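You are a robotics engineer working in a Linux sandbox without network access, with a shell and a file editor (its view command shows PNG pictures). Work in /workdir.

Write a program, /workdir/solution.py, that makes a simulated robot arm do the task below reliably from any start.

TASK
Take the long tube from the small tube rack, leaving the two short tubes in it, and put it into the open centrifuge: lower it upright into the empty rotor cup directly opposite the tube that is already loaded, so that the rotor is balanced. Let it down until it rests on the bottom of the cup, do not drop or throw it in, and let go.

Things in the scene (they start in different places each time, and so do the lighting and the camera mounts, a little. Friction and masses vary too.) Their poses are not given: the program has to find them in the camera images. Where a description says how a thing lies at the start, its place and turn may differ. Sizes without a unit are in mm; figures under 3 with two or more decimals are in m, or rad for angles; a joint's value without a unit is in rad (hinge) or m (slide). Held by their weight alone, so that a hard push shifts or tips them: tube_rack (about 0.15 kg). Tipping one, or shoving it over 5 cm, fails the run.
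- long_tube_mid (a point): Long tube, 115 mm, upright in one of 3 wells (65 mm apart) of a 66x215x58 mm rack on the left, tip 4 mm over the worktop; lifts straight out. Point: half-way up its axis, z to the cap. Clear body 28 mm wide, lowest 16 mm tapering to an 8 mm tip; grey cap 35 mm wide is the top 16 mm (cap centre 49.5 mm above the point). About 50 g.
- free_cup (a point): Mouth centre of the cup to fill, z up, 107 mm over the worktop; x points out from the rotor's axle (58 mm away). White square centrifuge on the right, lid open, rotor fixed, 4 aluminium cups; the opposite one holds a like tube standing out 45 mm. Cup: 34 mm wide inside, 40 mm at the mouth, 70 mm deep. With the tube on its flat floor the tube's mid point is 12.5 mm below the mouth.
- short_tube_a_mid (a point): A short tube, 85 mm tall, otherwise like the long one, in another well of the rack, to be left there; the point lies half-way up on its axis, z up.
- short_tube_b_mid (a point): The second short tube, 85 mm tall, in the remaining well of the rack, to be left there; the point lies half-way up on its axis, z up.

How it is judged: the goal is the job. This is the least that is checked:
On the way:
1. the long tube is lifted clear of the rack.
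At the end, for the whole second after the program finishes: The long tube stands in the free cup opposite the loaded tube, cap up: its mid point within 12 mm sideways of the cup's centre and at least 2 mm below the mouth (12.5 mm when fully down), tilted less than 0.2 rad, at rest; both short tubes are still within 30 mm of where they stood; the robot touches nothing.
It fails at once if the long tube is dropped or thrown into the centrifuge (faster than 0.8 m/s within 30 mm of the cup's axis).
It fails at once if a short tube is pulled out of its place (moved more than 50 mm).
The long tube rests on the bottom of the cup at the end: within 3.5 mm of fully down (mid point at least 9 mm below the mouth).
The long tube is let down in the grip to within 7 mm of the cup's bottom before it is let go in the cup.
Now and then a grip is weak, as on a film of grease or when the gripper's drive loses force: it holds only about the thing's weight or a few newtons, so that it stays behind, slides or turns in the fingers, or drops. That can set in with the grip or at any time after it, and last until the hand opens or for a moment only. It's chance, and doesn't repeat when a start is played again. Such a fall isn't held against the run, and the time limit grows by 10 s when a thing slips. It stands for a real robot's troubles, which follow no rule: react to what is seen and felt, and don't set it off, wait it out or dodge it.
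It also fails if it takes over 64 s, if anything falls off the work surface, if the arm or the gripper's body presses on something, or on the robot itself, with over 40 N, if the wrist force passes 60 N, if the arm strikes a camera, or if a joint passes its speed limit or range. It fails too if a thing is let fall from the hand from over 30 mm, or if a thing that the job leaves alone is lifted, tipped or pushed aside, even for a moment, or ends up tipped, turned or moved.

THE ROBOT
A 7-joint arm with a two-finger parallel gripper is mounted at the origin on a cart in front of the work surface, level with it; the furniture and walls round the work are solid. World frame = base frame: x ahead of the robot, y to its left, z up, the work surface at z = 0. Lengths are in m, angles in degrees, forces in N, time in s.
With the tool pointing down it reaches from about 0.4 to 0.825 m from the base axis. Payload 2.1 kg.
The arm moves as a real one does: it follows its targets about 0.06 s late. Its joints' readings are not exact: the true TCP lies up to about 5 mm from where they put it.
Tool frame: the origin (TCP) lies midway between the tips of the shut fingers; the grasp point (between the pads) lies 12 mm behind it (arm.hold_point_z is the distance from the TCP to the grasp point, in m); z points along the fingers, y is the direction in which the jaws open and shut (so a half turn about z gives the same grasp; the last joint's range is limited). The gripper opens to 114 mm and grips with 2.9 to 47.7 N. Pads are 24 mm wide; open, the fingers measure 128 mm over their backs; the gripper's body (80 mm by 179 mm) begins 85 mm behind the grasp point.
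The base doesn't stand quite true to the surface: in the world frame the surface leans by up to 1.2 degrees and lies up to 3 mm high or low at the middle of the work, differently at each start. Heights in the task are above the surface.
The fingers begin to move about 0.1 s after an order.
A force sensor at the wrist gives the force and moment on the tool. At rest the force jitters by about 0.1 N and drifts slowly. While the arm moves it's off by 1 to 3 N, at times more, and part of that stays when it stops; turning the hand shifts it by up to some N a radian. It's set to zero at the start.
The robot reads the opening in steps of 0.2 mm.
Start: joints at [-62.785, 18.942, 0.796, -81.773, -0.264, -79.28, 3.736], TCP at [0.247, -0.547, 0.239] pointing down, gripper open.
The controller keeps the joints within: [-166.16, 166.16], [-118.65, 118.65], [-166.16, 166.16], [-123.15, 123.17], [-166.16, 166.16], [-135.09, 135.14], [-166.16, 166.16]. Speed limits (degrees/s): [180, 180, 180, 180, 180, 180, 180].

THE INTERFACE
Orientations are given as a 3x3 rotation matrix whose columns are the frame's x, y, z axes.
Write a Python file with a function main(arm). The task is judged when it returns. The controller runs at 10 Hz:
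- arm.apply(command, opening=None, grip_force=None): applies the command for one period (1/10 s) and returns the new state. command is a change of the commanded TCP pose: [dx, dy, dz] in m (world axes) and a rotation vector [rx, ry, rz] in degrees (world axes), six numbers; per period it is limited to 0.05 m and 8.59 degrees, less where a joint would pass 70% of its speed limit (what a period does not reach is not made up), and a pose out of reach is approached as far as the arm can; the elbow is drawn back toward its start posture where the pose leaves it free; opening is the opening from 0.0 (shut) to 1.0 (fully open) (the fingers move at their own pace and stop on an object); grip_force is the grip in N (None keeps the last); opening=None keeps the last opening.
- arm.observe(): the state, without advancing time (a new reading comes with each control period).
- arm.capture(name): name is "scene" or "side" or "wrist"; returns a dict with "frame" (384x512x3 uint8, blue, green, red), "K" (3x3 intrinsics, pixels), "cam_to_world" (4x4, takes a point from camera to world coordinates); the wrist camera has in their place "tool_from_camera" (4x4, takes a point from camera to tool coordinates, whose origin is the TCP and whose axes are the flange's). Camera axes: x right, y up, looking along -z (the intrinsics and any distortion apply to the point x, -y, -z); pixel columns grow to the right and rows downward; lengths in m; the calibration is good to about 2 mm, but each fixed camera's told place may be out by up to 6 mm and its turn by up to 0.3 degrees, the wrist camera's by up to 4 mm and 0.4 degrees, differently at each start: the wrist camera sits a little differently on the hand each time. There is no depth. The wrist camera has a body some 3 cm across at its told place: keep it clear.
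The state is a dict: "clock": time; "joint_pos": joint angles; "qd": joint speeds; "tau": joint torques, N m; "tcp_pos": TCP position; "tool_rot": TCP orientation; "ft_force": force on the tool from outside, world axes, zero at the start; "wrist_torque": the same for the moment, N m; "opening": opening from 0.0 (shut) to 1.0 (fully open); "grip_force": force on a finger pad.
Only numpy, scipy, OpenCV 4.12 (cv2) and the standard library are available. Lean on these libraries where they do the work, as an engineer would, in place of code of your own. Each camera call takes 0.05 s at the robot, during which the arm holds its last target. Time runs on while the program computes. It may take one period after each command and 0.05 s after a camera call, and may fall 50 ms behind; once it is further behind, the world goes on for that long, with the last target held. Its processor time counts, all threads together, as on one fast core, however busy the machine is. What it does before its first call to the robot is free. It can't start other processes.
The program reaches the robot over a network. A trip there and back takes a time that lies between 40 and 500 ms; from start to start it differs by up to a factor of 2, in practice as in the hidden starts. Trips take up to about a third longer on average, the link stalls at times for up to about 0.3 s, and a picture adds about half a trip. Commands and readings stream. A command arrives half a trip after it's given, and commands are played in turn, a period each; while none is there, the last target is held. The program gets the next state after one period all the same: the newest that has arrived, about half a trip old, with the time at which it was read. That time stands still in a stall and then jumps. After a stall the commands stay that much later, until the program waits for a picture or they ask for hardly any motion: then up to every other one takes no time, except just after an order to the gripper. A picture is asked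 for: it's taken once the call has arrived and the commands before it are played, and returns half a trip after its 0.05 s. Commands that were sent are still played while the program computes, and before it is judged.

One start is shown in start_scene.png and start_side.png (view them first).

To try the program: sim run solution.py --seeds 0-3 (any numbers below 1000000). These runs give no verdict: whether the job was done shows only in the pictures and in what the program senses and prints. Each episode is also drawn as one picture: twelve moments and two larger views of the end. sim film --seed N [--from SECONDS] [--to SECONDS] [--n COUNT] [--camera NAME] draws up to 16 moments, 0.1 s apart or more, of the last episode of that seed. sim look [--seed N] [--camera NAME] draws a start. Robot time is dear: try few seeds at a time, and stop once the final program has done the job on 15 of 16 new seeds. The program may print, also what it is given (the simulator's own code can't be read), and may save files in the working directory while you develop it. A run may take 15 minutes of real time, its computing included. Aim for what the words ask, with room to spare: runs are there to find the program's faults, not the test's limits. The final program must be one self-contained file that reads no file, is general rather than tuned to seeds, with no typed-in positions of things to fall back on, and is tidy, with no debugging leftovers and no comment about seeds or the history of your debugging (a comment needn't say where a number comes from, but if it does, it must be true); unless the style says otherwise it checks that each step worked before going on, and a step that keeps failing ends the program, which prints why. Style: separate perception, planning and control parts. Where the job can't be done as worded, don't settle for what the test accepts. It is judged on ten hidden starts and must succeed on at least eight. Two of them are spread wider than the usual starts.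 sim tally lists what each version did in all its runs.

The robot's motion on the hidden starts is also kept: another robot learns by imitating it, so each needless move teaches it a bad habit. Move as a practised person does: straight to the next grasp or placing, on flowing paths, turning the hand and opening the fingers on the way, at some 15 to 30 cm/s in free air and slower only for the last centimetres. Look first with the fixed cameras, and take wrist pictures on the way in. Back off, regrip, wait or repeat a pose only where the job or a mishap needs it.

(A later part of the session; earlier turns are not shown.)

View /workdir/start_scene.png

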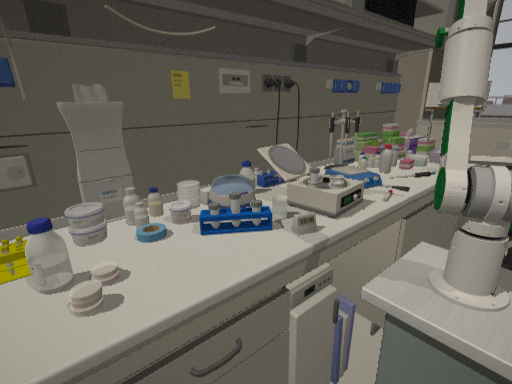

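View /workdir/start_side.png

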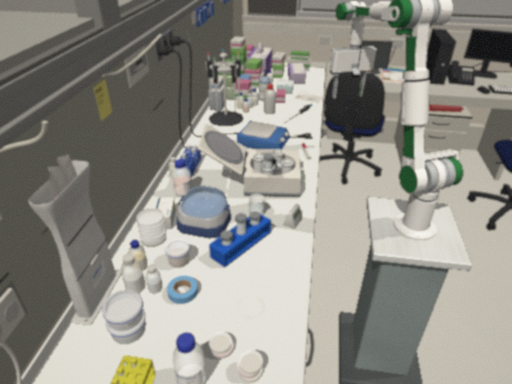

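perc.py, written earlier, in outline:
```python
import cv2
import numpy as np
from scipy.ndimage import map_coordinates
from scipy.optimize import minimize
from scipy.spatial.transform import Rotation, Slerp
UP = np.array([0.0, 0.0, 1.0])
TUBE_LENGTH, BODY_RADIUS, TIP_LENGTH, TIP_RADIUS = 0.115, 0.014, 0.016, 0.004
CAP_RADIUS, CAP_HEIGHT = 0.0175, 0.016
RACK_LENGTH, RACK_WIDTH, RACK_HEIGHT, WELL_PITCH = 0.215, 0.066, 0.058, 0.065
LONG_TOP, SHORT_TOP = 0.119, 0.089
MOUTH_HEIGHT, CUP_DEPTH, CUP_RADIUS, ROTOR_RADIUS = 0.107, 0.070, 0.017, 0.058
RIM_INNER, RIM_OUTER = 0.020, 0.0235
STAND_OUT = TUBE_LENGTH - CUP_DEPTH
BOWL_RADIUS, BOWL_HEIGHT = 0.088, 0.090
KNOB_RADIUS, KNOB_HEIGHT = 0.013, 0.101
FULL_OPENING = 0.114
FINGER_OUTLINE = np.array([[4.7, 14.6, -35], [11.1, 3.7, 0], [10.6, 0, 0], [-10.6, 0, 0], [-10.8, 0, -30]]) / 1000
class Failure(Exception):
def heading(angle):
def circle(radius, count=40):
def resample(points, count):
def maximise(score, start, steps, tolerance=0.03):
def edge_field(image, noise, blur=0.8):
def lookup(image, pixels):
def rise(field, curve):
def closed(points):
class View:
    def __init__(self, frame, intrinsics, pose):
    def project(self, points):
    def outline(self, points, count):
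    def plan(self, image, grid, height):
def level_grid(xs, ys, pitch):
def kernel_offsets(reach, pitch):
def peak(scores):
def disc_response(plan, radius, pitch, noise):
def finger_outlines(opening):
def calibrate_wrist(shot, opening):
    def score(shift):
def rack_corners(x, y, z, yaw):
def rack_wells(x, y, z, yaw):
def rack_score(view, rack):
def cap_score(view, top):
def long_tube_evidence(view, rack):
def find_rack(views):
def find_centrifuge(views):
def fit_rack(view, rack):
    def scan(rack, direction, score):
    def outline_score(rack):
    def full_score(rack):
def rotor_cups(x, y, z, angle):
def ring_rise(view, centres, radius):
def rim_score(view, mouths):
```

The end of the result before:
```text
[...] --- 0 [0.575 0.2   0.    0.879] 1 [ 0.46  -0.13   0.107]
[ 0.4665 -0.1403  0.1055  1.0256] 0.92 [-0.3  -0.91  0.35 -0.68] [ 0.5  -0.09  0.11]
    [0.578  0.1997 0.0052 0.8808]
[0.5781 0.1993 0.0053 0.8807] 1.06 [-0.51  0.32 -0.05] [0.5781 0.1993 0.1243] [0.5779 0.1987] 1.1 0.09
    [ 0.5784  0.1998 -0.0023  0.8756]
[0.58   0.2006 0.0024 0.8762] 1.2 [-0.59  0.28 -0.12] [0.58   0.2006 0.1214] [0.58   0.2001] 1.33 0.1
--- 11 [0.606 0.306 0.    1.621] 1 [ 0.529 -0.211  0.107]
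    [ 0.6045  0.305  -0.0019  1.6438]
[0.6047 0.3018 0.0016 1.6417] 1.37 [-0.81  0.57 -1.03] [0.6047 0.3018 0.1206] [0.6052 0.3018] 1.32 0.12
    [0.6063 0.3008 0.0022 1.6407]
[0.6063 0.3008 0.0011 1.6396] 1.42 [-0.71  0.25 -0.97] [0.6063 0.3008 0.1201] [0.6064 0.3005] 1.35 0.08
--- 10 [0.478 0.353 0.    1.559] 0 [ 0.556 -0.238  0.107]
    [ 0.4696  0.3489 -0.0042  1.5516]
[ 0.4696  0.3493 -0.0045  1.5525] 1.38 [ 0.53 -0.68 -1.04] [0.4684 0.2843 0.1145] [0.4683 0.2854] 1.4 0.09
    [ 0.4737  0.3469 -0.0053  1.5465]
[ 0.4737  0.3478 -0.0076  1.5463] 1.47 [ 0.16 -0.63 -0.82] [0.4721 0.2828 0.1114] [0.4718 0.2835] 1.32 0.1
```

```bash
cd /workdir; cat perc.py ctl.py > v1.py; sed 's/TAG/a/' harness.py >> v1.py; sim run v1.py --seeds 0-3
```

```text
seed 0: ran (18.67 s, 0.58 s of it while the program computed)
  peaks (forces smoothed over 0.04 s; joint_speed as a share of its limit): {'wrist_N': 10.61, 'joint_speed': 0.27}
  printed:
    [0.5747 0.2002 0.     0.8807] 1 (np.float32(0.43369707), np.float64(0.9514954729890454), array([-0.7318,  1.1621, -1.0405])) [ 0.46  -0.13   0.107] (np.float32(2.339042), np.float32(0.8372588))
        [0.5788 0.1983 0.0044 0.8733]
    (array([0.5789, 0.1985, 0.0031, 0.8758]), np.float64(1.210035896377051), array([-0.6073,  0.4651, -1.0165]), array([0.5789, 0.1985, 0.1221]), array([0.5789, 0.1981]), np.float64(1.3685754862139174))
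    gap 0.034892795490576015
    (array([ 0.47  , -0.1389,  0.104 ,  1.0327]), np.float64(0.855467945972826), array([-0.2586, -0.3563,  0.2149, -0.7386]), array([ 0.4998, -0.0891,  0.104 ])) 0.034892795490576015
    True [ 0.      0.     -0.0008] [-0.0026 -0.0004  0.0046]
    saved data/r_a_33512.pkl
seed 1: ran (19.67 s, 0.58 s of it while the program computed)
  peaks (forces smoothed over 0.04 s; joint_speed as a share of its limit): {'wrist_N': 11.51, 'joint_speed': 0.21}
  printed:
    [0.5186 0.2121 0.     1.8327] 2 (np.float32(0.46514034), np.float64(1.2196236759105634), array([-0.8878, -0.6598,  0.1804])) [ 0.583 -0.205  0.107] (np.float32(2.3086615), np.float32(0.88783723))
        [0.5211 0.2158 0.0009 1.8509]
    (array([0.5211, 0.2159, 0.0002, 1.8497]), np.float64(1.4240518695742639), array([-0.6153, -0.4317,  0.2777]), array([0.5032, 0.2784, 0.1192]), array([0.5044, 0.2779]), np.float64(1.1919026031335829))
    gap 0.034892795490576015
    (array([ 0.5852, -0.2085,  0.1028,  1.4146]), np.float64(0.9016078530642446), array([-0.77  ,  0.2738, -0.481 , -0.7206]), array([ 0.6425, -0.2175,  0.1028])) 0.034892795490576015
    True [ 0.     0.    -0.002] [-0.0021 -0.0013  0.0012]
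    saved data/r_a_6176.pkl
seed 2: ran (19.67 s, 0.67 s of it while the program computed)
  peaks (forces smoothed over 0.04 s; joint_speed as a share of its limit): {'wrist_N': 13.46, 'joint_speed': 0.24}
  printed:
    [0.4174 0.3439 0.     1.6389] 2 (np.float32(0.4210128), np.float64(0.4834193007928785), array([-0.7945, -0.6565,  0.1766])) [ 0.469 -0.112  0.107] (np.float32(1.3512932), np.float32(0.8549903))
        [ 0.4175  0.3304 -0.0027  1.6553]
    (array([ 0.4178,  0.3271, -0.0012,  1.6556]), np.float64(1.2939609078785423), array([-0.1909, -0.2851,  0.3243]), array([0.4123, 0.3919, 0.1178]), array([0.4125, 0.3912]), np.float64(1.3506834219842416))
    gap 0.034892795490576015
    (array([ 0.4927, -0.137 ,  0.1008,  0.8745]), np.float64(1.015884489238027), array([-0.871 , -0.5266, -0.7559,  0.1515]), array([ 0.4482, -0.0998,  0.1008])) 0.034892795490576015
    True [ 0.      0.     -0.0044] [-0.0025 -0.0014 -0.0015]
    saved data/r_a_97840.pkl
seed 3: ran (18.91 s, 0.7 s of it while the program computed)
  peaks (forces smoothed over 0.04 s; joint_speed as a share of its limit): {'wrist_N': 9.42, 'joint_speed': 0.22}
  printed:
    [0.3976 0.2582 0.     1.5928] 0 (np.float32(0.48857194), np.float64(1.1588077652065234), array([ 0.4139, -1.0844, -1.3736])) [ 0.52  -0.223  0.107] (np.float32(2.2736235), np.float32(0.8278455))
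        [ 0.4005  0.2553 -0.011   1.593 ]
    (array([ 0.4004,  0.256 , -0.0052,  1.5919]), np.float64(1.198099163701457), array([ 0.0871, -0.3773, -0.3953]), array([0.4018, 0.191 , 0.1138]), array([0.4009, 0.1909]), np.float64(1.3005492269341858))
    gap 0.03507452880042276
    (array([ 0.5213, -0.224 ,  0.0983,  0.3595]), np.float64(0.8251829363709848), array([-0.7897,  0.4076, -0.2667, -0.5007]), array([ 0.5417, -0.2783,  0.0983])) 0.03507452880042276
    True [ 0.      0.     -0.0002] [-0.0048 -0.0031  0.0024]
    saved data/r_a_92345.pkl
seed 0 drawn, picture: /workdir/pics/film_21_0.png
seed 1 drawn, picture: /workdir/pics/film_21_1.png
seed 2 drawn, picture: /workdir/pics/film_21_2.png
seed 3 drawn, picture: /workdir/pics/film_21_3.png
4 run
```

```bash
cd /workdir; cat > lg.py <<'E'
import pickle,sys,numpy as np
from scipy.spatial.transform import Rotation as Ro
np.set_printoptions(linewidth=220,suppress=True,precision=1)
d=pickle.load(open(sys.argv[1],'rb'));a=int(sys.argv[2]);b=int(sys.argv[3]) if len(sys.argv)>3 else 9999
p=np.array([.247,-.547,.239]);R=Ro.from_matrix(d['pics'][0]['s0']['tool_rot'])
for i,(c,o,g,s) in enumerate(d['log']):
    for q in d['pics']:
        if q['i']==i and a<=i<b: print('PIC',q['name'],round(q['s0']['clock'],2),(q['s0']['tcp_pos']-p)*1e3)
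    p=p+c[:3];R=Ro.from_rotvec(c[3:],degrees=True)*R
    if a<=i<b: print(i,f"{s['clock']:.2f}",p*1e3,(s['tcp_pos']-p)*1e3,np.round((Ro.from_matrix(s['tool_rot'])*R.inv()).as_rotvec(degrees=True),2).tolist(),s['ft_force'],f"{s['opening']*114:.1f} {s['grip_force']:.1f}",o,g)
E
python3 lg.py data/r_a_92345.pkl 36
cat > mos5.py <<'E'
import pickle,cv2,numpy as np,sys
rows=[]
for f in sys.argv[1:]:
    d=pickle.load(open(f,'rb'))
    rows.append(np.hstack([p['frame'][:330] for p in d['pics'][3:6]]))
cv2.imwrite('o.png',np.vstack(rows))
cv2.imwrite('w.png',np.hstack([cv2.resize(pickle.load(open(f,'rb'))['pics'][4]['frame'][150:320,175:295],None,fx=4,fy=4,interpolation=cv2.INTER_CUBIC) for f in sys.argv[1:]]))
E
python3 mos5.py data/r_a*
```

View /workdir/o.png

View /workdir/w.png

```text
36 6.02 [402.7 175.1 188.1] [ 0.7 -2.7  6.2] [-0.16, 0.28, -0.25] [ 0.1 -0.  -0.7] 62.0 0.0 None None
37 6.12 [401.5 178.2 177.6] [ 1.8 -5.3 16.7] [-0.16, 0.29, -0.18] [ 0.2  0.  -0.4] 62.0 0.0 None None
38 6.22 [399.9 182.1 163.3] [ 3.1 -8.1 30. ] [-0.15, 0.28, -0.03] [-0.5 -0.2 -0.6] 62.0 0.0 None None
39 6.32 [398.4 185.7 148.8] [ 5.7 -9.9 42.5] [-0.06, 0.1, -0.03] [-0.4  0.  -0.3] 62.0 0.0 None None
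40 6.43 [397.5 187.9 136.3] [ 6.  -9.7 45. ] [-0.03, 0.06, -0.14] [ 0.5 -0.4 -1.3] 62.0 0.0 None None
41 6.53 [397.2 188.9 125.7] [ 5.  -8.5 43.9] [-0.05, 0.1, -0.27] [-0.8  0.  -1. ] 62.0 0.0 None None
42 6.61 [397.1 189.  116.2] [ 2.9 -6.5 42.1] [-0.14, 0.26, -0.27] [0.5 0.1 1. ] 62.0 0.0 None None
43 6.68 [397.1 189.  107. ] [ 2.2 -3.4 40.7] [-0.1, 0.2, -0.21] [-0.4  0.8 -0.6] 62.0 0.0 None None
44 6.82 [397.1 189.   98.5] [ 0.3  0.7 33.8] [-0.11, 0.24, 0.05] [-0.2 -0.5 -0.4] 62.0 0.0 None None
45 6.89 [397.1 189.   92.4] [-0.4  2.3 32.2] [-0.11, 0.24, 0.18] [ 0.  -0.2 -1.6] 62.0 0.0 None None
46 7.01 [397.1 189.   89.3] [-0.6  2.  24.1] [-0.13, 0.25, 0.15] [ 0.7 -0.3 -0.6] 62.0 0.0 None None
47 7.13 [397.1 189.   88.5] [ 0.  -0.  13.6] [-0.14, 0.27, -0.13] [ 1.   0.1 -2. ] 62.0 0.0 None None
48 7.24 [397.1 189.   88.5] [ 0.2 -2.   6.7] [-0.2, 0.31, -0.37] [ 0.6 -0.3 -0.8] 62.0 0.0 0.0 12
49 7.32 [397.1 189.   88.5] [ 0.6 -2.8  2.8] [-0.21, 0.29, -0.47] [-0.4 -0.8 -0.9] 62.0 0.0 None None
50 7.41 [397.1 189.   88.5] [ 0.3 -1.6  0.2] [-0.18, 0.28, -0.34] [-0.1 -0.1 -1. ] 62.0 0.0 None None
51 7.53 [397.1 189.   88.5] [-0.6 -0.2 -0.8] [-0.21, 0.3, -0.08] [ 0.5 -0.3 -0.9] 62.0 0.0 None None
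52 7.63 [397.1 189.   88.5] [-2.2  1.1 -1.5] [-0.23, 0.4, 0.15] [ 0.3  0.  -0.5] 56.5 0.0 None None
53 7.72 [397.1 189.   88.5] [-2.7  1.2 -1.7] [-0.24, 0.42, 0.19] [ 0.4 -0.2 -0.4] 45.1 0.0 None None
54 7.81 [397.1 189.   88.5] [-1.8  0.8 -1.3] [-0.21, 0.36, 0.11] [ 0.3 -0.6 -0.8] 35.1 12.0 None None
55 7.92 [397.1 189.   89.1] [-1.1 -0.1 -1.7] [-0.19, 0.35, -0.07] [-0.  -0.1 -0.9] 35.1 11.9 None None
56 8.04 [397.1 189.   91.8] [-0.3 -0.7 -4.1] [-0.17, 0.31, -0.18] [ 0.  0. -1.] 35.1 11.9 None None
57 8.12 [397.1 189.   97.7] [-0.3 -0.5 -9.9] [-0.16, 0.29, -0.16] [-0.1 -0.2 -1. ] 35.1 11.9 None None
58 8.21 [397.1 189.  107.8] [ -0.2  -0.3 -19.9] [-0.16, 0.28, -0.15] [-0.3 -0.4 -1.5] 35.1 11.9 None None
59 8.33 [397.1 189.  121.9] [ -0.4  -0.2 -32.8] [-0.18, 0.33, -0.13] [ 0.  -0.5 -1.2] 35.1 11.9 None None
60 8.43 [397.1 189.  139.2] [ -0.7  -0.3 -48.1] [-0.23, 0.46, -0.12] [-0.  -0.9 -1.7] 35.1 11.9 None None
61 8.51 [397.1 189.  158.8] [ -0.9  -0.3 -62.6] [-0.25, 0.49, -0.12] [ 0.6 -0.1 -1.7] 35.1 11.9 None None
62 8.62 [397.1 189.  179.5] [ -0.7  -0.2 -70.6] [-0.23, 0.44, -0.11] [-0.  -0.1 -1.3] 35.1 11.9 None None
63 8.73 [397.2 188.7 200.4] [ -0.6   0.2 -75. ] [-0.21, 0.4, -0.11] [-0.1  0.5 -2.5] 35.1 11.9 None None
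64 8.82 [397.8 186.3 219.7] [ -1.2   2.8 -77.9] [-0.2, 0.37, -0.11] [-1.   0.1 -1.9] 35.1 11.9 None None
65 8.91 [399.8 178.8 235.1] [ -3.1  10.3 -76.9] [-0.19, 0.36, -0.11] [ 0.3 -0.9 -1.8] 35.1 11.9 None None
66 8.98 [403.7 164.2 245.3] [ -6.9  24.9 -71.5] [-0.18, 0.34, -0.11] [ 2.  -1.3 -1.5] 35.1 11.9 None None
67 9.13 [409.3 143.2 250.7] [-12.3  45.4 -45.9] [-0.16, 0.31, -0.04] [ 0.1 -0.  -2.2] 35.1 11.9 None None
68 9.22 [416.  118.4 253.2] [-18.6  68.6 -31.4] [-0.11, 0.29, 0.18] [-0.3  1.1 -0.9] 35.1 11.9 None None
69 9.33 [422.9  92.5 254.9] [-23.1  85.8 -17.5] [-0.08, 0.26, 0.36] [-0.9 -0.3 -0.9] 35.1 11.9 None None
70 9.43 [429.8  66.6 256.6] [-25.6  95.5 -10.2] [-0.08, 0.26, 0.41] [-1.4  0.7 -0.4] 35.1 11.9 None None
71 9.54 [436.7  40.7 258.3] [-26.1  97.3  -7.2] [-0.07, 0.3, 0.4] [ 0.5 -0.2 -0.1] 35.1 11.9 None None
72 9.64 [443.7  14.9 260. ] [-26.3  97.5  -6. ] [-0.05, 0.23, 0.35] [-0.6  0.9 -0.8] 35.1 11.9 None None
73 9.71 [450.6 -11.  261.7] [-28.6 105.9  -6. ] [-0.03, 0.17, 0.33] [-0.9 -0.4 -0.9] 35.1 11.9 None None
74 9.82 [457.5 -36.9 263.4] [-27.9 103.5  -5.7] [-0.03, 0.14, 0.31] [ 0.1  0.1 -0.7] 35.1 11.9 None None
75 9.92 [464.4 -62.8 265.1] [-27.7 103.3  -5.6] [-0.09, 0.13, 0.32] [ 0.1  0.1 -0.5] 35.1 11.9 None None
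76 10.01 [471.3 -88.7 266.8] [-28.2 105.5  -5.8] [-0.09, 0.12, 0.35] [-0.5 -0.2 -1.8] 35.1 11.9 None None
77 10.11 [ 478.3 -114.6  268.5] [-28.1 105.7  -5.8] [-0.1, 0.12, 0.39] [-0.6  0.7 -1.3] 35.1 11.9 None None
78 10.23 [ 484.8 -139.1  270.1] [-25.7  98.   -5.2] [-0.1, 0.11, 0.43] [ 0.2 -1.6 -1. ] 35.1 11.9 None None
79 10.33 [ 490.2 -159.   271.4] [-24.   92.2  -4.8] [-0.11, 0.12, 0.47] [-1.1 -1.6 -0.7] 35.1 11.9 None None
80 10.41 [ 493.6 -172.   272.3] [-22.2  85.8  -4.4] [-0.12, 0.12, 0.49] [-0.8 -0.2 -2.2] 35.1 11.9 None None
81 10.51 [ 495.2 -177.9  272.7] [-16.7  65.9  -3. ] [-0.14, 0.11, 0.52] [-1.3  0.8 -0.6] 35.1 11.9 None None
82 10.63 [ 495.6 -179.3  272.8] [-9.3 36.8 -1.2] [-0.15, 0.1, 0.47] [-0.6 -0.8 -2.4] 35.1 11.9 None None
83 10.72 [ 495.6 -179.3  272.8] [-5.5 19.5 -0.2] [-0.24, 0.11, 0.34] [ 1.2 -0.9 -2.1] 35.1 11.9 None None
PIC wrist 11.3 [ 0.6  1.9 -0.2]
84 11.57 [ 496.2 -180.8  272.5] [-0.5  2.1  0.1] [-0.15, 0.26, -0.02] [-0.4  0.1 -1.3] 35.1 11.9 None None
85 11.68 [ 498.7 -186.7  271.3] [-3.1  7.8  1.3] [-0.15, 0.26, -0.06] [-0.3 -0.2 -1.3] 35.1 11.9 None None
86 11.77 [ 503.7 -198.6  269. ] [-8.1 19.5  3.6] [-0.15, 0.26, -0.08] [-0.3 -0.2 -1.4] 35.1 11.9 None None
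87 11.88 [ 510.6 -215.   265.8] [-15.   34.9   6.5] [-0.14, 0.28, -0.14] [ 0.1  0.1 -1.3] 35.1 11.9 None None
88 11.97 [ 518.1 -232.8  262.3] [-22.5  49.4   8.6] [-0.05, 0.55, -0.09] [-0.2  0.4 -1.8] 35.1 11.9 None None
89 12.03 [ 525.4 -250.1  258.5] [-29.1  63.2  11.8] [-0.01, 0.72, -0.05] [-1.2  0.7 -1. ] 35.1 11.9 None None
90 12.16 [ 531.6 -264.9  253.3] [-25.   59.4  13.8] [-0.18, 0.26, -0.06] [ 0.3 -0.1 -0.8] 35.1 11.9 None None
91 12.28 [ 535.7 -274.7  245.2] [-20.3  48.4  17.8] [-0.25, 0.19, -0.12] [-0.6  0.2  0. ] 35.1 11.9 None None
92 12.38 [ 537.5 -279.1  233.9] [-14.2  33.3  24.9] [-0.27, 0.19, -0.16] [-0.1  0.9 -1.2] 35.1 11.9 None None
93 12.47 [ 537.9 -280.1  220.9] [-9.6 20.6 33.9] [-0.26, 0.24, -0.22] [-0.5 -0.2 -1.7] 35.1 11.9 None None
94 12.57 [ 537.9 -280.1  208.3] [-5.4  5.9 39.2] [-0.28, 0.3, -0.39] [-0.3 -0.8 -1.5] 35.1 11.9 None None
95 12.68 [ 537.9 -280.1  197.7] [-1.1  0.  41.3] [-0.26, 0.14, -0.32] [-0.   0.4 -0.6] 35.1 11.9 None None
96 12.78 [ 537.9 -280.1  189.1] [ 1.1 -1.2 39.4] [-0.26, 0.01, -0.21] [ 0.1 -0.2 -0.8] 35.1 11.9 None None
97 12.88 [ 537.9 -280.1  181.9] [ 1.2 -0.1 33.1] [-0.18, 0.11, -0.08] [-0.1 -0.4 -1.2] 35.1 11.9 None None
98 12.97 [ 537.9 -280.1  175. ] [ 0.9  1.9 30.2] [-0.12, 0.28, 0.13] [ 0.2  0.4 -0.8] 35.1 11.9 None None
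99 13.06 [ 537.9 -280.1  168.1] [ 1.6  1.7 28.7] [-0.17, 0.15, 0.11] [ 0.6 -0.5 -0.8] 35.1 11.9 None None
100 13.15 [ 537.9 -280.1  161.2] [ 0.7  1.1 27.5] [-0.17, 0.23, 0.04] [ 0.7 -0.4 -1.5] 35.1 11.9 None None
101 13.26 [ 537.9 -280.1  154.3] [ 0.3  0.6 26.4] [-0.16, 0.25, -0.03] [-0.9 -0.9 -1.8] 35.1 11.9 None None
102 13.37 [ 537.9 -280.1  147.6] [-0.1  0.1 25.7] [-0.18, 0.28, -0.07] [ 0.4 -1.   0.2] 35.1 11.9 None None
103 13.47 [ 537.9 -280.1  141.6] [-2.2  0.2 24.3] [-0.06, 0.57, -0.4] [ 0.5 -0.6 -0.7] 35.1 11.9 None None
104 13.53 [ 537.9 -280.1  136.6] [-2.6 -0.2 25.8] [-0.08, 0.6, -0.52] [-0.7 -1.  -1.8] 35.1 11.9 None None
105 13.67 [ 537.9 -280.1  132.5] [-2.3 -1.6 20. ] [-0.12, 0.45, -0.55] [-0.8 -0.9 -0.7] 35.1 11.9 None None
106 13.78 [ 537.9 -280.1  129. ] [-2.1 -1.2 16.3] [-0.14, 0.46, -0.39] [-1.3 -1.3  0.1] 35.1 11.8 None None
107 13.88 [ 537.9 -280.1  125.8] [-1.8 -1.3 13.3] [-0.24, 0.47, -0.24] [-1.5 -1.3 -0.7] 35.1 11.8 None None
108 13.97 [ 537.9 -280.1  123.5] [-1.6 -1.5 11.4] [-0.33, 0.47, -0.11] [-1.7 -0.3 -1.1] 35.1 11.8 None None
109 14.07 [ 537.9 -280.1  122.4] [-1.5 -1.4  8.8] [-0.35, 0.46, -0.06] [-2.7 -0.4 -0.4] 35.1 11.8 None None
110 14.18 [ 537.9 -280.1  122.1] [-1.5 -1.2  5.3] [-0.3, 0.44, -0.09] [-2.  -0.8 -0.6] 35.1 11.8 None None
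111 14.28 [ 537.9 -280.1  121.5] [-1.4 -1.   3.2] [-0.25, 0.42, -0.11] [-2.2 -1.  -1.1] 35.1 11.8 None None
112 14.38 [ 537.9 -280.1  120.9] [-1.4 -0.8  1.8] [-0.23, 0.41, -0.13] [-2.2 -1.3 -0.7] 35.1 11.8 None None
113 14.47 [ 537.9 -280.1  120.3] [-1.3 -0.8  1.5] [-0.21, 0.4, -0.14] [-2.6 -1.6 -0.7] 35.1 11.8 None None
114 14.58 [ 537.9 -280.1  119.7] [-1.3 -0.8  1.5] [-0.2, 0.39, -0.16] [-3.1 -1.6 -0.5] 35.1 11.7 None None
115 14.68 [ 537.9 -280.1  119.1] [-1.2 -1.   1.5] [-0.2, 0.37, -0.19] [-3.1 -1.5 -0.8] 35.1 11.7 None None
116 14.78 [ 537.9 -280.1  118.5] [-1.2 -1.   1.5] [-0.19, 0.36, -0.2] [-3.2 -1.3 -0.7] 35.1 11.7 None None
117 14.87 [ 537.9 -280.1  117.9] [-1.1 -1.3  1.9] [-0.22, 0.34, -0.21] [-3.3 -1.4  1.4] 35.1 11.7 None None
118 14.93 [ 537.9 -280.1  117.9] [-0.9 -1.9  1.8] [-0.25, 0.29, -0.26] [-3.2 -1.2  2.6] 35.1 11.7 None None
119 14.93 [ 537.9 -280.1  117.9] [-0.9 -1.9  1.8] [-0.25, 0.29, -0.26] [-3.2 -1.2  2.6] 35.1 11.7 None None
120 15.16 [ 537.9 -280.1  117.9] [ 0.2 -2.2  1.4] [-0.32, 0.18, -0.25] [-2.8 -1.2  8. ] 34.9 11.7 None None
121 15.28 [ 537.9 -280.1  117.9] [ 0.7 -2.3  1.3] [-0.34, 0.12, -0.24] [-2.9 -1.1  8.6] 34.9 11.7 None None
122 15.37 [ 537.9 -280.1  117.9] [ 0.8 -2.3  1.3] [-0.35, 0.13, -0.23] [-2.9 -1.2  8.7] 34.9 11.7 0.5263157894736842 None
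123 15.44 [ 537.9 -280.1  117.9] [ 0.9 -2.4  1.3] [-0.35, 0.11, -0.24] [-2.8 -1.4  8.4] 34.9 11.7 0.5263157894736842 None
124 15.56 [ 537.9 -280.1  117.9] [ 0.9 -2.3  1.3] [-0.35, 0.11, -0.24] [-2.6 -1.3  8.5] 34.9 11.7 0.5263157894736842 None
125 15.68 [ 537.9 -280.1  117.9] [ 0.9 -2.3  1.3] [-0.35, 0.11, -0.24] [-2.6 -1.3  8.5] 34.9 11.7 0.5263157894736842 None
126 15.75 [ 537.9 -280.1  117.9] [ 0.9 -2.3  1.3] [-0.35, 0.11, -0.24] [-2.5 -1.3  8.4] 34.9 11.7 0.5263157894736842 None
127 15.88 [ 537.9 -280.1  119.2] [ 6.1  4.5 -2.4] [0.19, -0.46, 0.25] [ 0.5  0.1 -0.9] 42.3 0.2 None None
128 15.97 [ 537.9 -280.1  124.2] [ 6.3  6.7 -8.1] [0.16, -0.27, 0.27] [ 1.2 -1.5 -1.1] 54.0 0.0 None None
129 16.05 [ 537.9 -280.1  134.2] [  4.2   4.4 -18.2] [0.08, -0.07, 0.09] [-0.2 -0.4 -1.5] 58.7 0.0 None None
130 16.18 [ 537.9 -280.1  148. ] [  2.1   2.7 -32.1] [0.01, 0.15, 0.01] [ 0.1 -0.5 -0.7] 60.0 0.0 None None
131 16.27 [ 537.9 -280.1  163. ] [  1.2   2.2 -46.5] [-0.03, 0.23, -0.02] [ 0.5  0.  -0.3] 60.0 0.0 None None
132 16.38 [ 537.9 -280.1  178. ] [ -1.3   1.2 -59.6] [-0.04, 0.44, -0.13] [-0.3 -0.8 -0.5] 60.0 0.0 None None
133 16.47 [ 537.9 -280.1  191.8] [ -2.6   1.2 -68. ] [0.01, 0.57, -0.16] [-0.3 -0.3 -1.7] 60.0 0.0 None None
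134 16.57 [ 537.9 -280.1  201.8] [ -1.7   0.6 -64.7] [-0.06, 0.45, -0.15] [ 0.2 -0.  -0.2] 60.0 0.0 None None
135 16.68 [ 537.9 -280.1  206.9] [ -0.9   0.2 -54.5] [-0.12, 0.33, -0.14] [-0.  -0.5 -0.1] 60.0 0.0 None None
136 16.73 [ 537.9 -280.1  208.1] [ -0.6   0.1 -46.6] [-0.14, 0.29, -0.14] [ 0.3 -0.5 -0.6] 60.0 0.0 None None
137 16.88 [ 537.9 -280.1  208.1] [ -0.5   0.  -25.4] [-0.16, 0.26, -0.13] [ 0.4  1.1 -1.6] 60.0 0.0 None None
```

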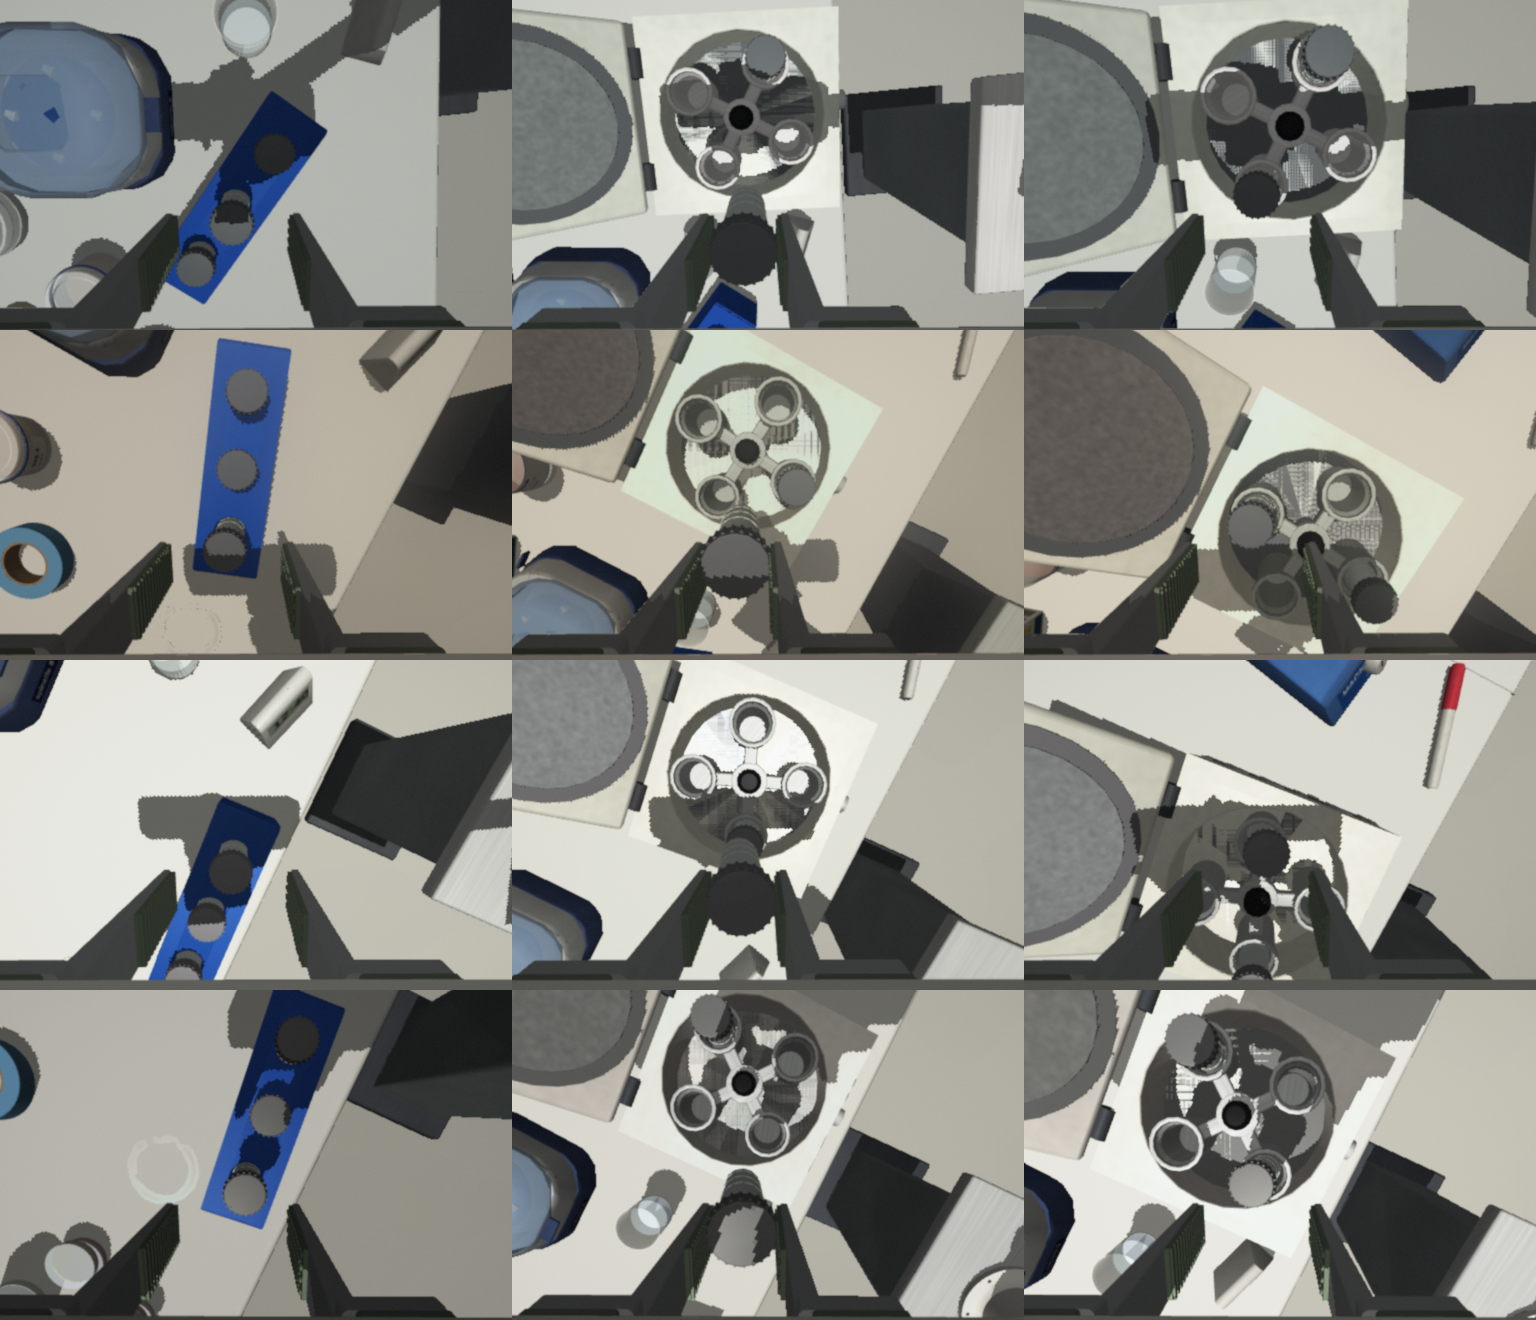

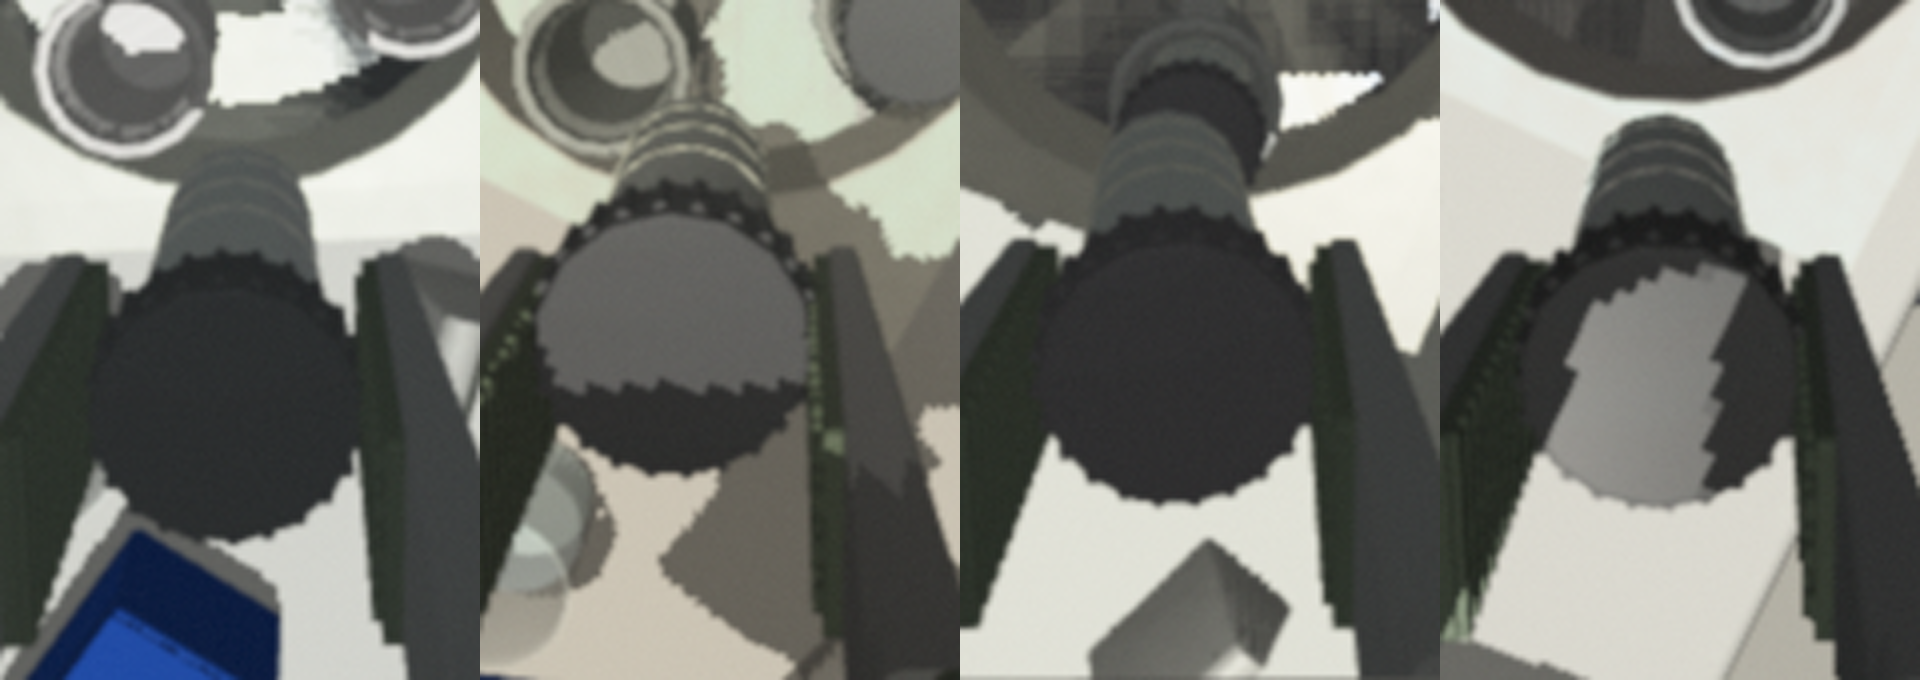

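```bash
cd /workdir; cat >> perc.py <<'E'


def tube_curves(view, top, axis):
    """Pixel curves of a tube, given its cap's top and its axis towards the cap: the cap's silhouette,
    the rim of the cap's top, and the part of the body's silhouette that the cap doesn't hide."""
    side = np.cross(axis, view.pose[:3, 0] + view.pose[:3, 2])
    side /= np.linalg.norm(side)
    ring = circle(1.0, 24)[:, :2] @ [side, np.cross(axis, side)]

    def rings(*sections):
        return np.vstack([top - depth * axis + radius * ring for depth, radius in sections])

    cap = view.outline(rings((0, CAP_RADIUS - 0.0005), (CAP_HEIGHT, CAP_RADIUS - 0.0005)), 60)
    body = view.outline(rings((CAP_HEIGHT, BODY_RADIUS), (TUBE_LENGTH - TIP_LENGTH, BODY_RADIUS),
                              (TUBE_LENGTH, TIP_RADIUS)), 80)
    return cap, view.project(closed(rings((0, CAP_RADIUS - 0.001)))), body


def tube_score(view, top, axis):
    cap, rim, body = tube_curves(view, top, axis)
    centre = cap.mean(axis=0)
    shows = np.clip(np.linalg.norm(body[1:] - centre, axis=1) - np.linalg.norm(cap - centre, axis=1).max(), 0, 1)
    return (np.abs(rise(view.edges, cap)).mean() + 0.5 * np.abs(rise(view.edges, rim)).mean()
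            + np.abs(rise(view.edges, body)) @ shows / max(shows.sum(), 15))


def fit_held(view, x, z, tilt):
    def pose(p):
        return np.array([p[0], p[3], p[1]]), -np.array([np.sin(p[2]), 0, np.cos(p[2])])
    def score(p):
        return tube_score(view, *pose(p))
    p = np.array([x, z, tilt, 0])
    p = max((p + [0, d, 0, 0] for d in np.arange(-0.01, 0.026, 0.002)), key=score)
    p = max((p + [0, 0, d, 0] for d in np.arange(-0.2, 0.2, 0.015)), key=score)
    return maximise(score, p, [0.001, 0.002, 0.015, 0.001], 0.1)
E
cat > t5.py <<'E'
from perc import *
import pickle,time,sys
np.set_printoptions(linewidth=220,suppress=True,precision=1)
tiles=[]
def tool(s):
    T=np.eye(4);T[:3,:3]=s['tool_rot'];T[:3,3]=s['tcp_pos'];return T
for f in sys.argv[1:]:
    d=pickle.load(open(f,'rb'));P=d['pics'];L=d['log']
    m,q=calibrate_wrist(P[0],.114)
    vs=[View(p['frame'],p['K'],p['cam_to_world']) for p in P[1:3]]
    r,w,x=find_rack(vs);c,y=find_centrifuge(vs)
    o=fit_rack(View(P[3]['frame'],P[3]['K'],tool(P[3]['s0'])@m),r);top=np.r_[o[4],o[3][2]]
    g=[l[3] for l in L if l[3]['grip_force']>8][0]
    h=(np.linalg.inv(tool(g))@np.r_[top,1])[:3]
    ro=fit_rotor(View(P[4]['frame'],P[4]['K'],tool(P[4]['s0'])@m),c)
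    b=P[4]['s0']['ft_force'][2]
    ct=[l[3] for l in L[P[4]['i']:] if l[3]['ft_force'][2]-b>2.5 and l[3]['tcp_pos'][2]<.14][0]
    v=View(P[4]['frame'],P[4]['K'],m);t=time.process_time()
    p,s=fit_held(v,h[0],h[2],0)
    print(f,'prior',h*1e3,'fit',p[[0,3,1]]*1e3,round(np.degrees(p[2]),1),round(s,2),'top at contact',((tool(ct)@np.r_[h[0],0,h[2],1])[:3]-ro[3]-STAND_OUT*UP)*1e3,round(time.process_time()-t,2))
    im=cv2.resize(P[4]['frame'],None,fx=4,fy=4,interpolation=cv2.INTER_CUBIC);im=np.clip(im*1.5,0,255).astype(np.uint8)
    for cu in tube_curves(v,p[[0,3,1]],-np.array([np.sin(p[2]),0,np.cos(p[2])])):
        for u in cu: cv2.circle(im,tuple(np.rint((u+.5)*4-.5).astype(int)),1,(0,255,0),-1)
    tiles.append(im[600:1280,700:1180])
cv2.imwrite('w.png',np.hstack(tiles[:4]))
E
python3 t5.py data/r_a*
```

View /workdir/w.png

```text
    [0.6 0.2 0.  0.9]
data/r_a_33512.pkl prior [ -1.1  -4.3 -24.3] fit [ -1.2   0.3 -26.6] -6.3 2.0 top at contact [-2.5  0.8  2.9] 0.07
    [0.5 0.2 0.  1.9]
data/r_a_6176.pkl prior [  1.2  -3.5 -26.8] fit [  3.6   0.4 -19.9] -11.5 2.48 top at contact [-1.5 -2.3  1.9] 0.06
    [ 0.4  0.3 -0.   1.6]
data/r_a_92345.pkl prior [  1.5  -5.4 -26.6] fit [ -1.7   0.4 -24. ] 7.4 1.99 top at contact [-4.1 -4.3  2.9] 0.09
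    [ 0.4  0.3 -0.   1.7]
data/r_a_97840.pkl prior [  2.   -4.2 -26.7] fit [  3.7  -0.2 -24.6] -12.0 2.4 top at contact [-1.6 -3.1 -1. ] 0.06
```

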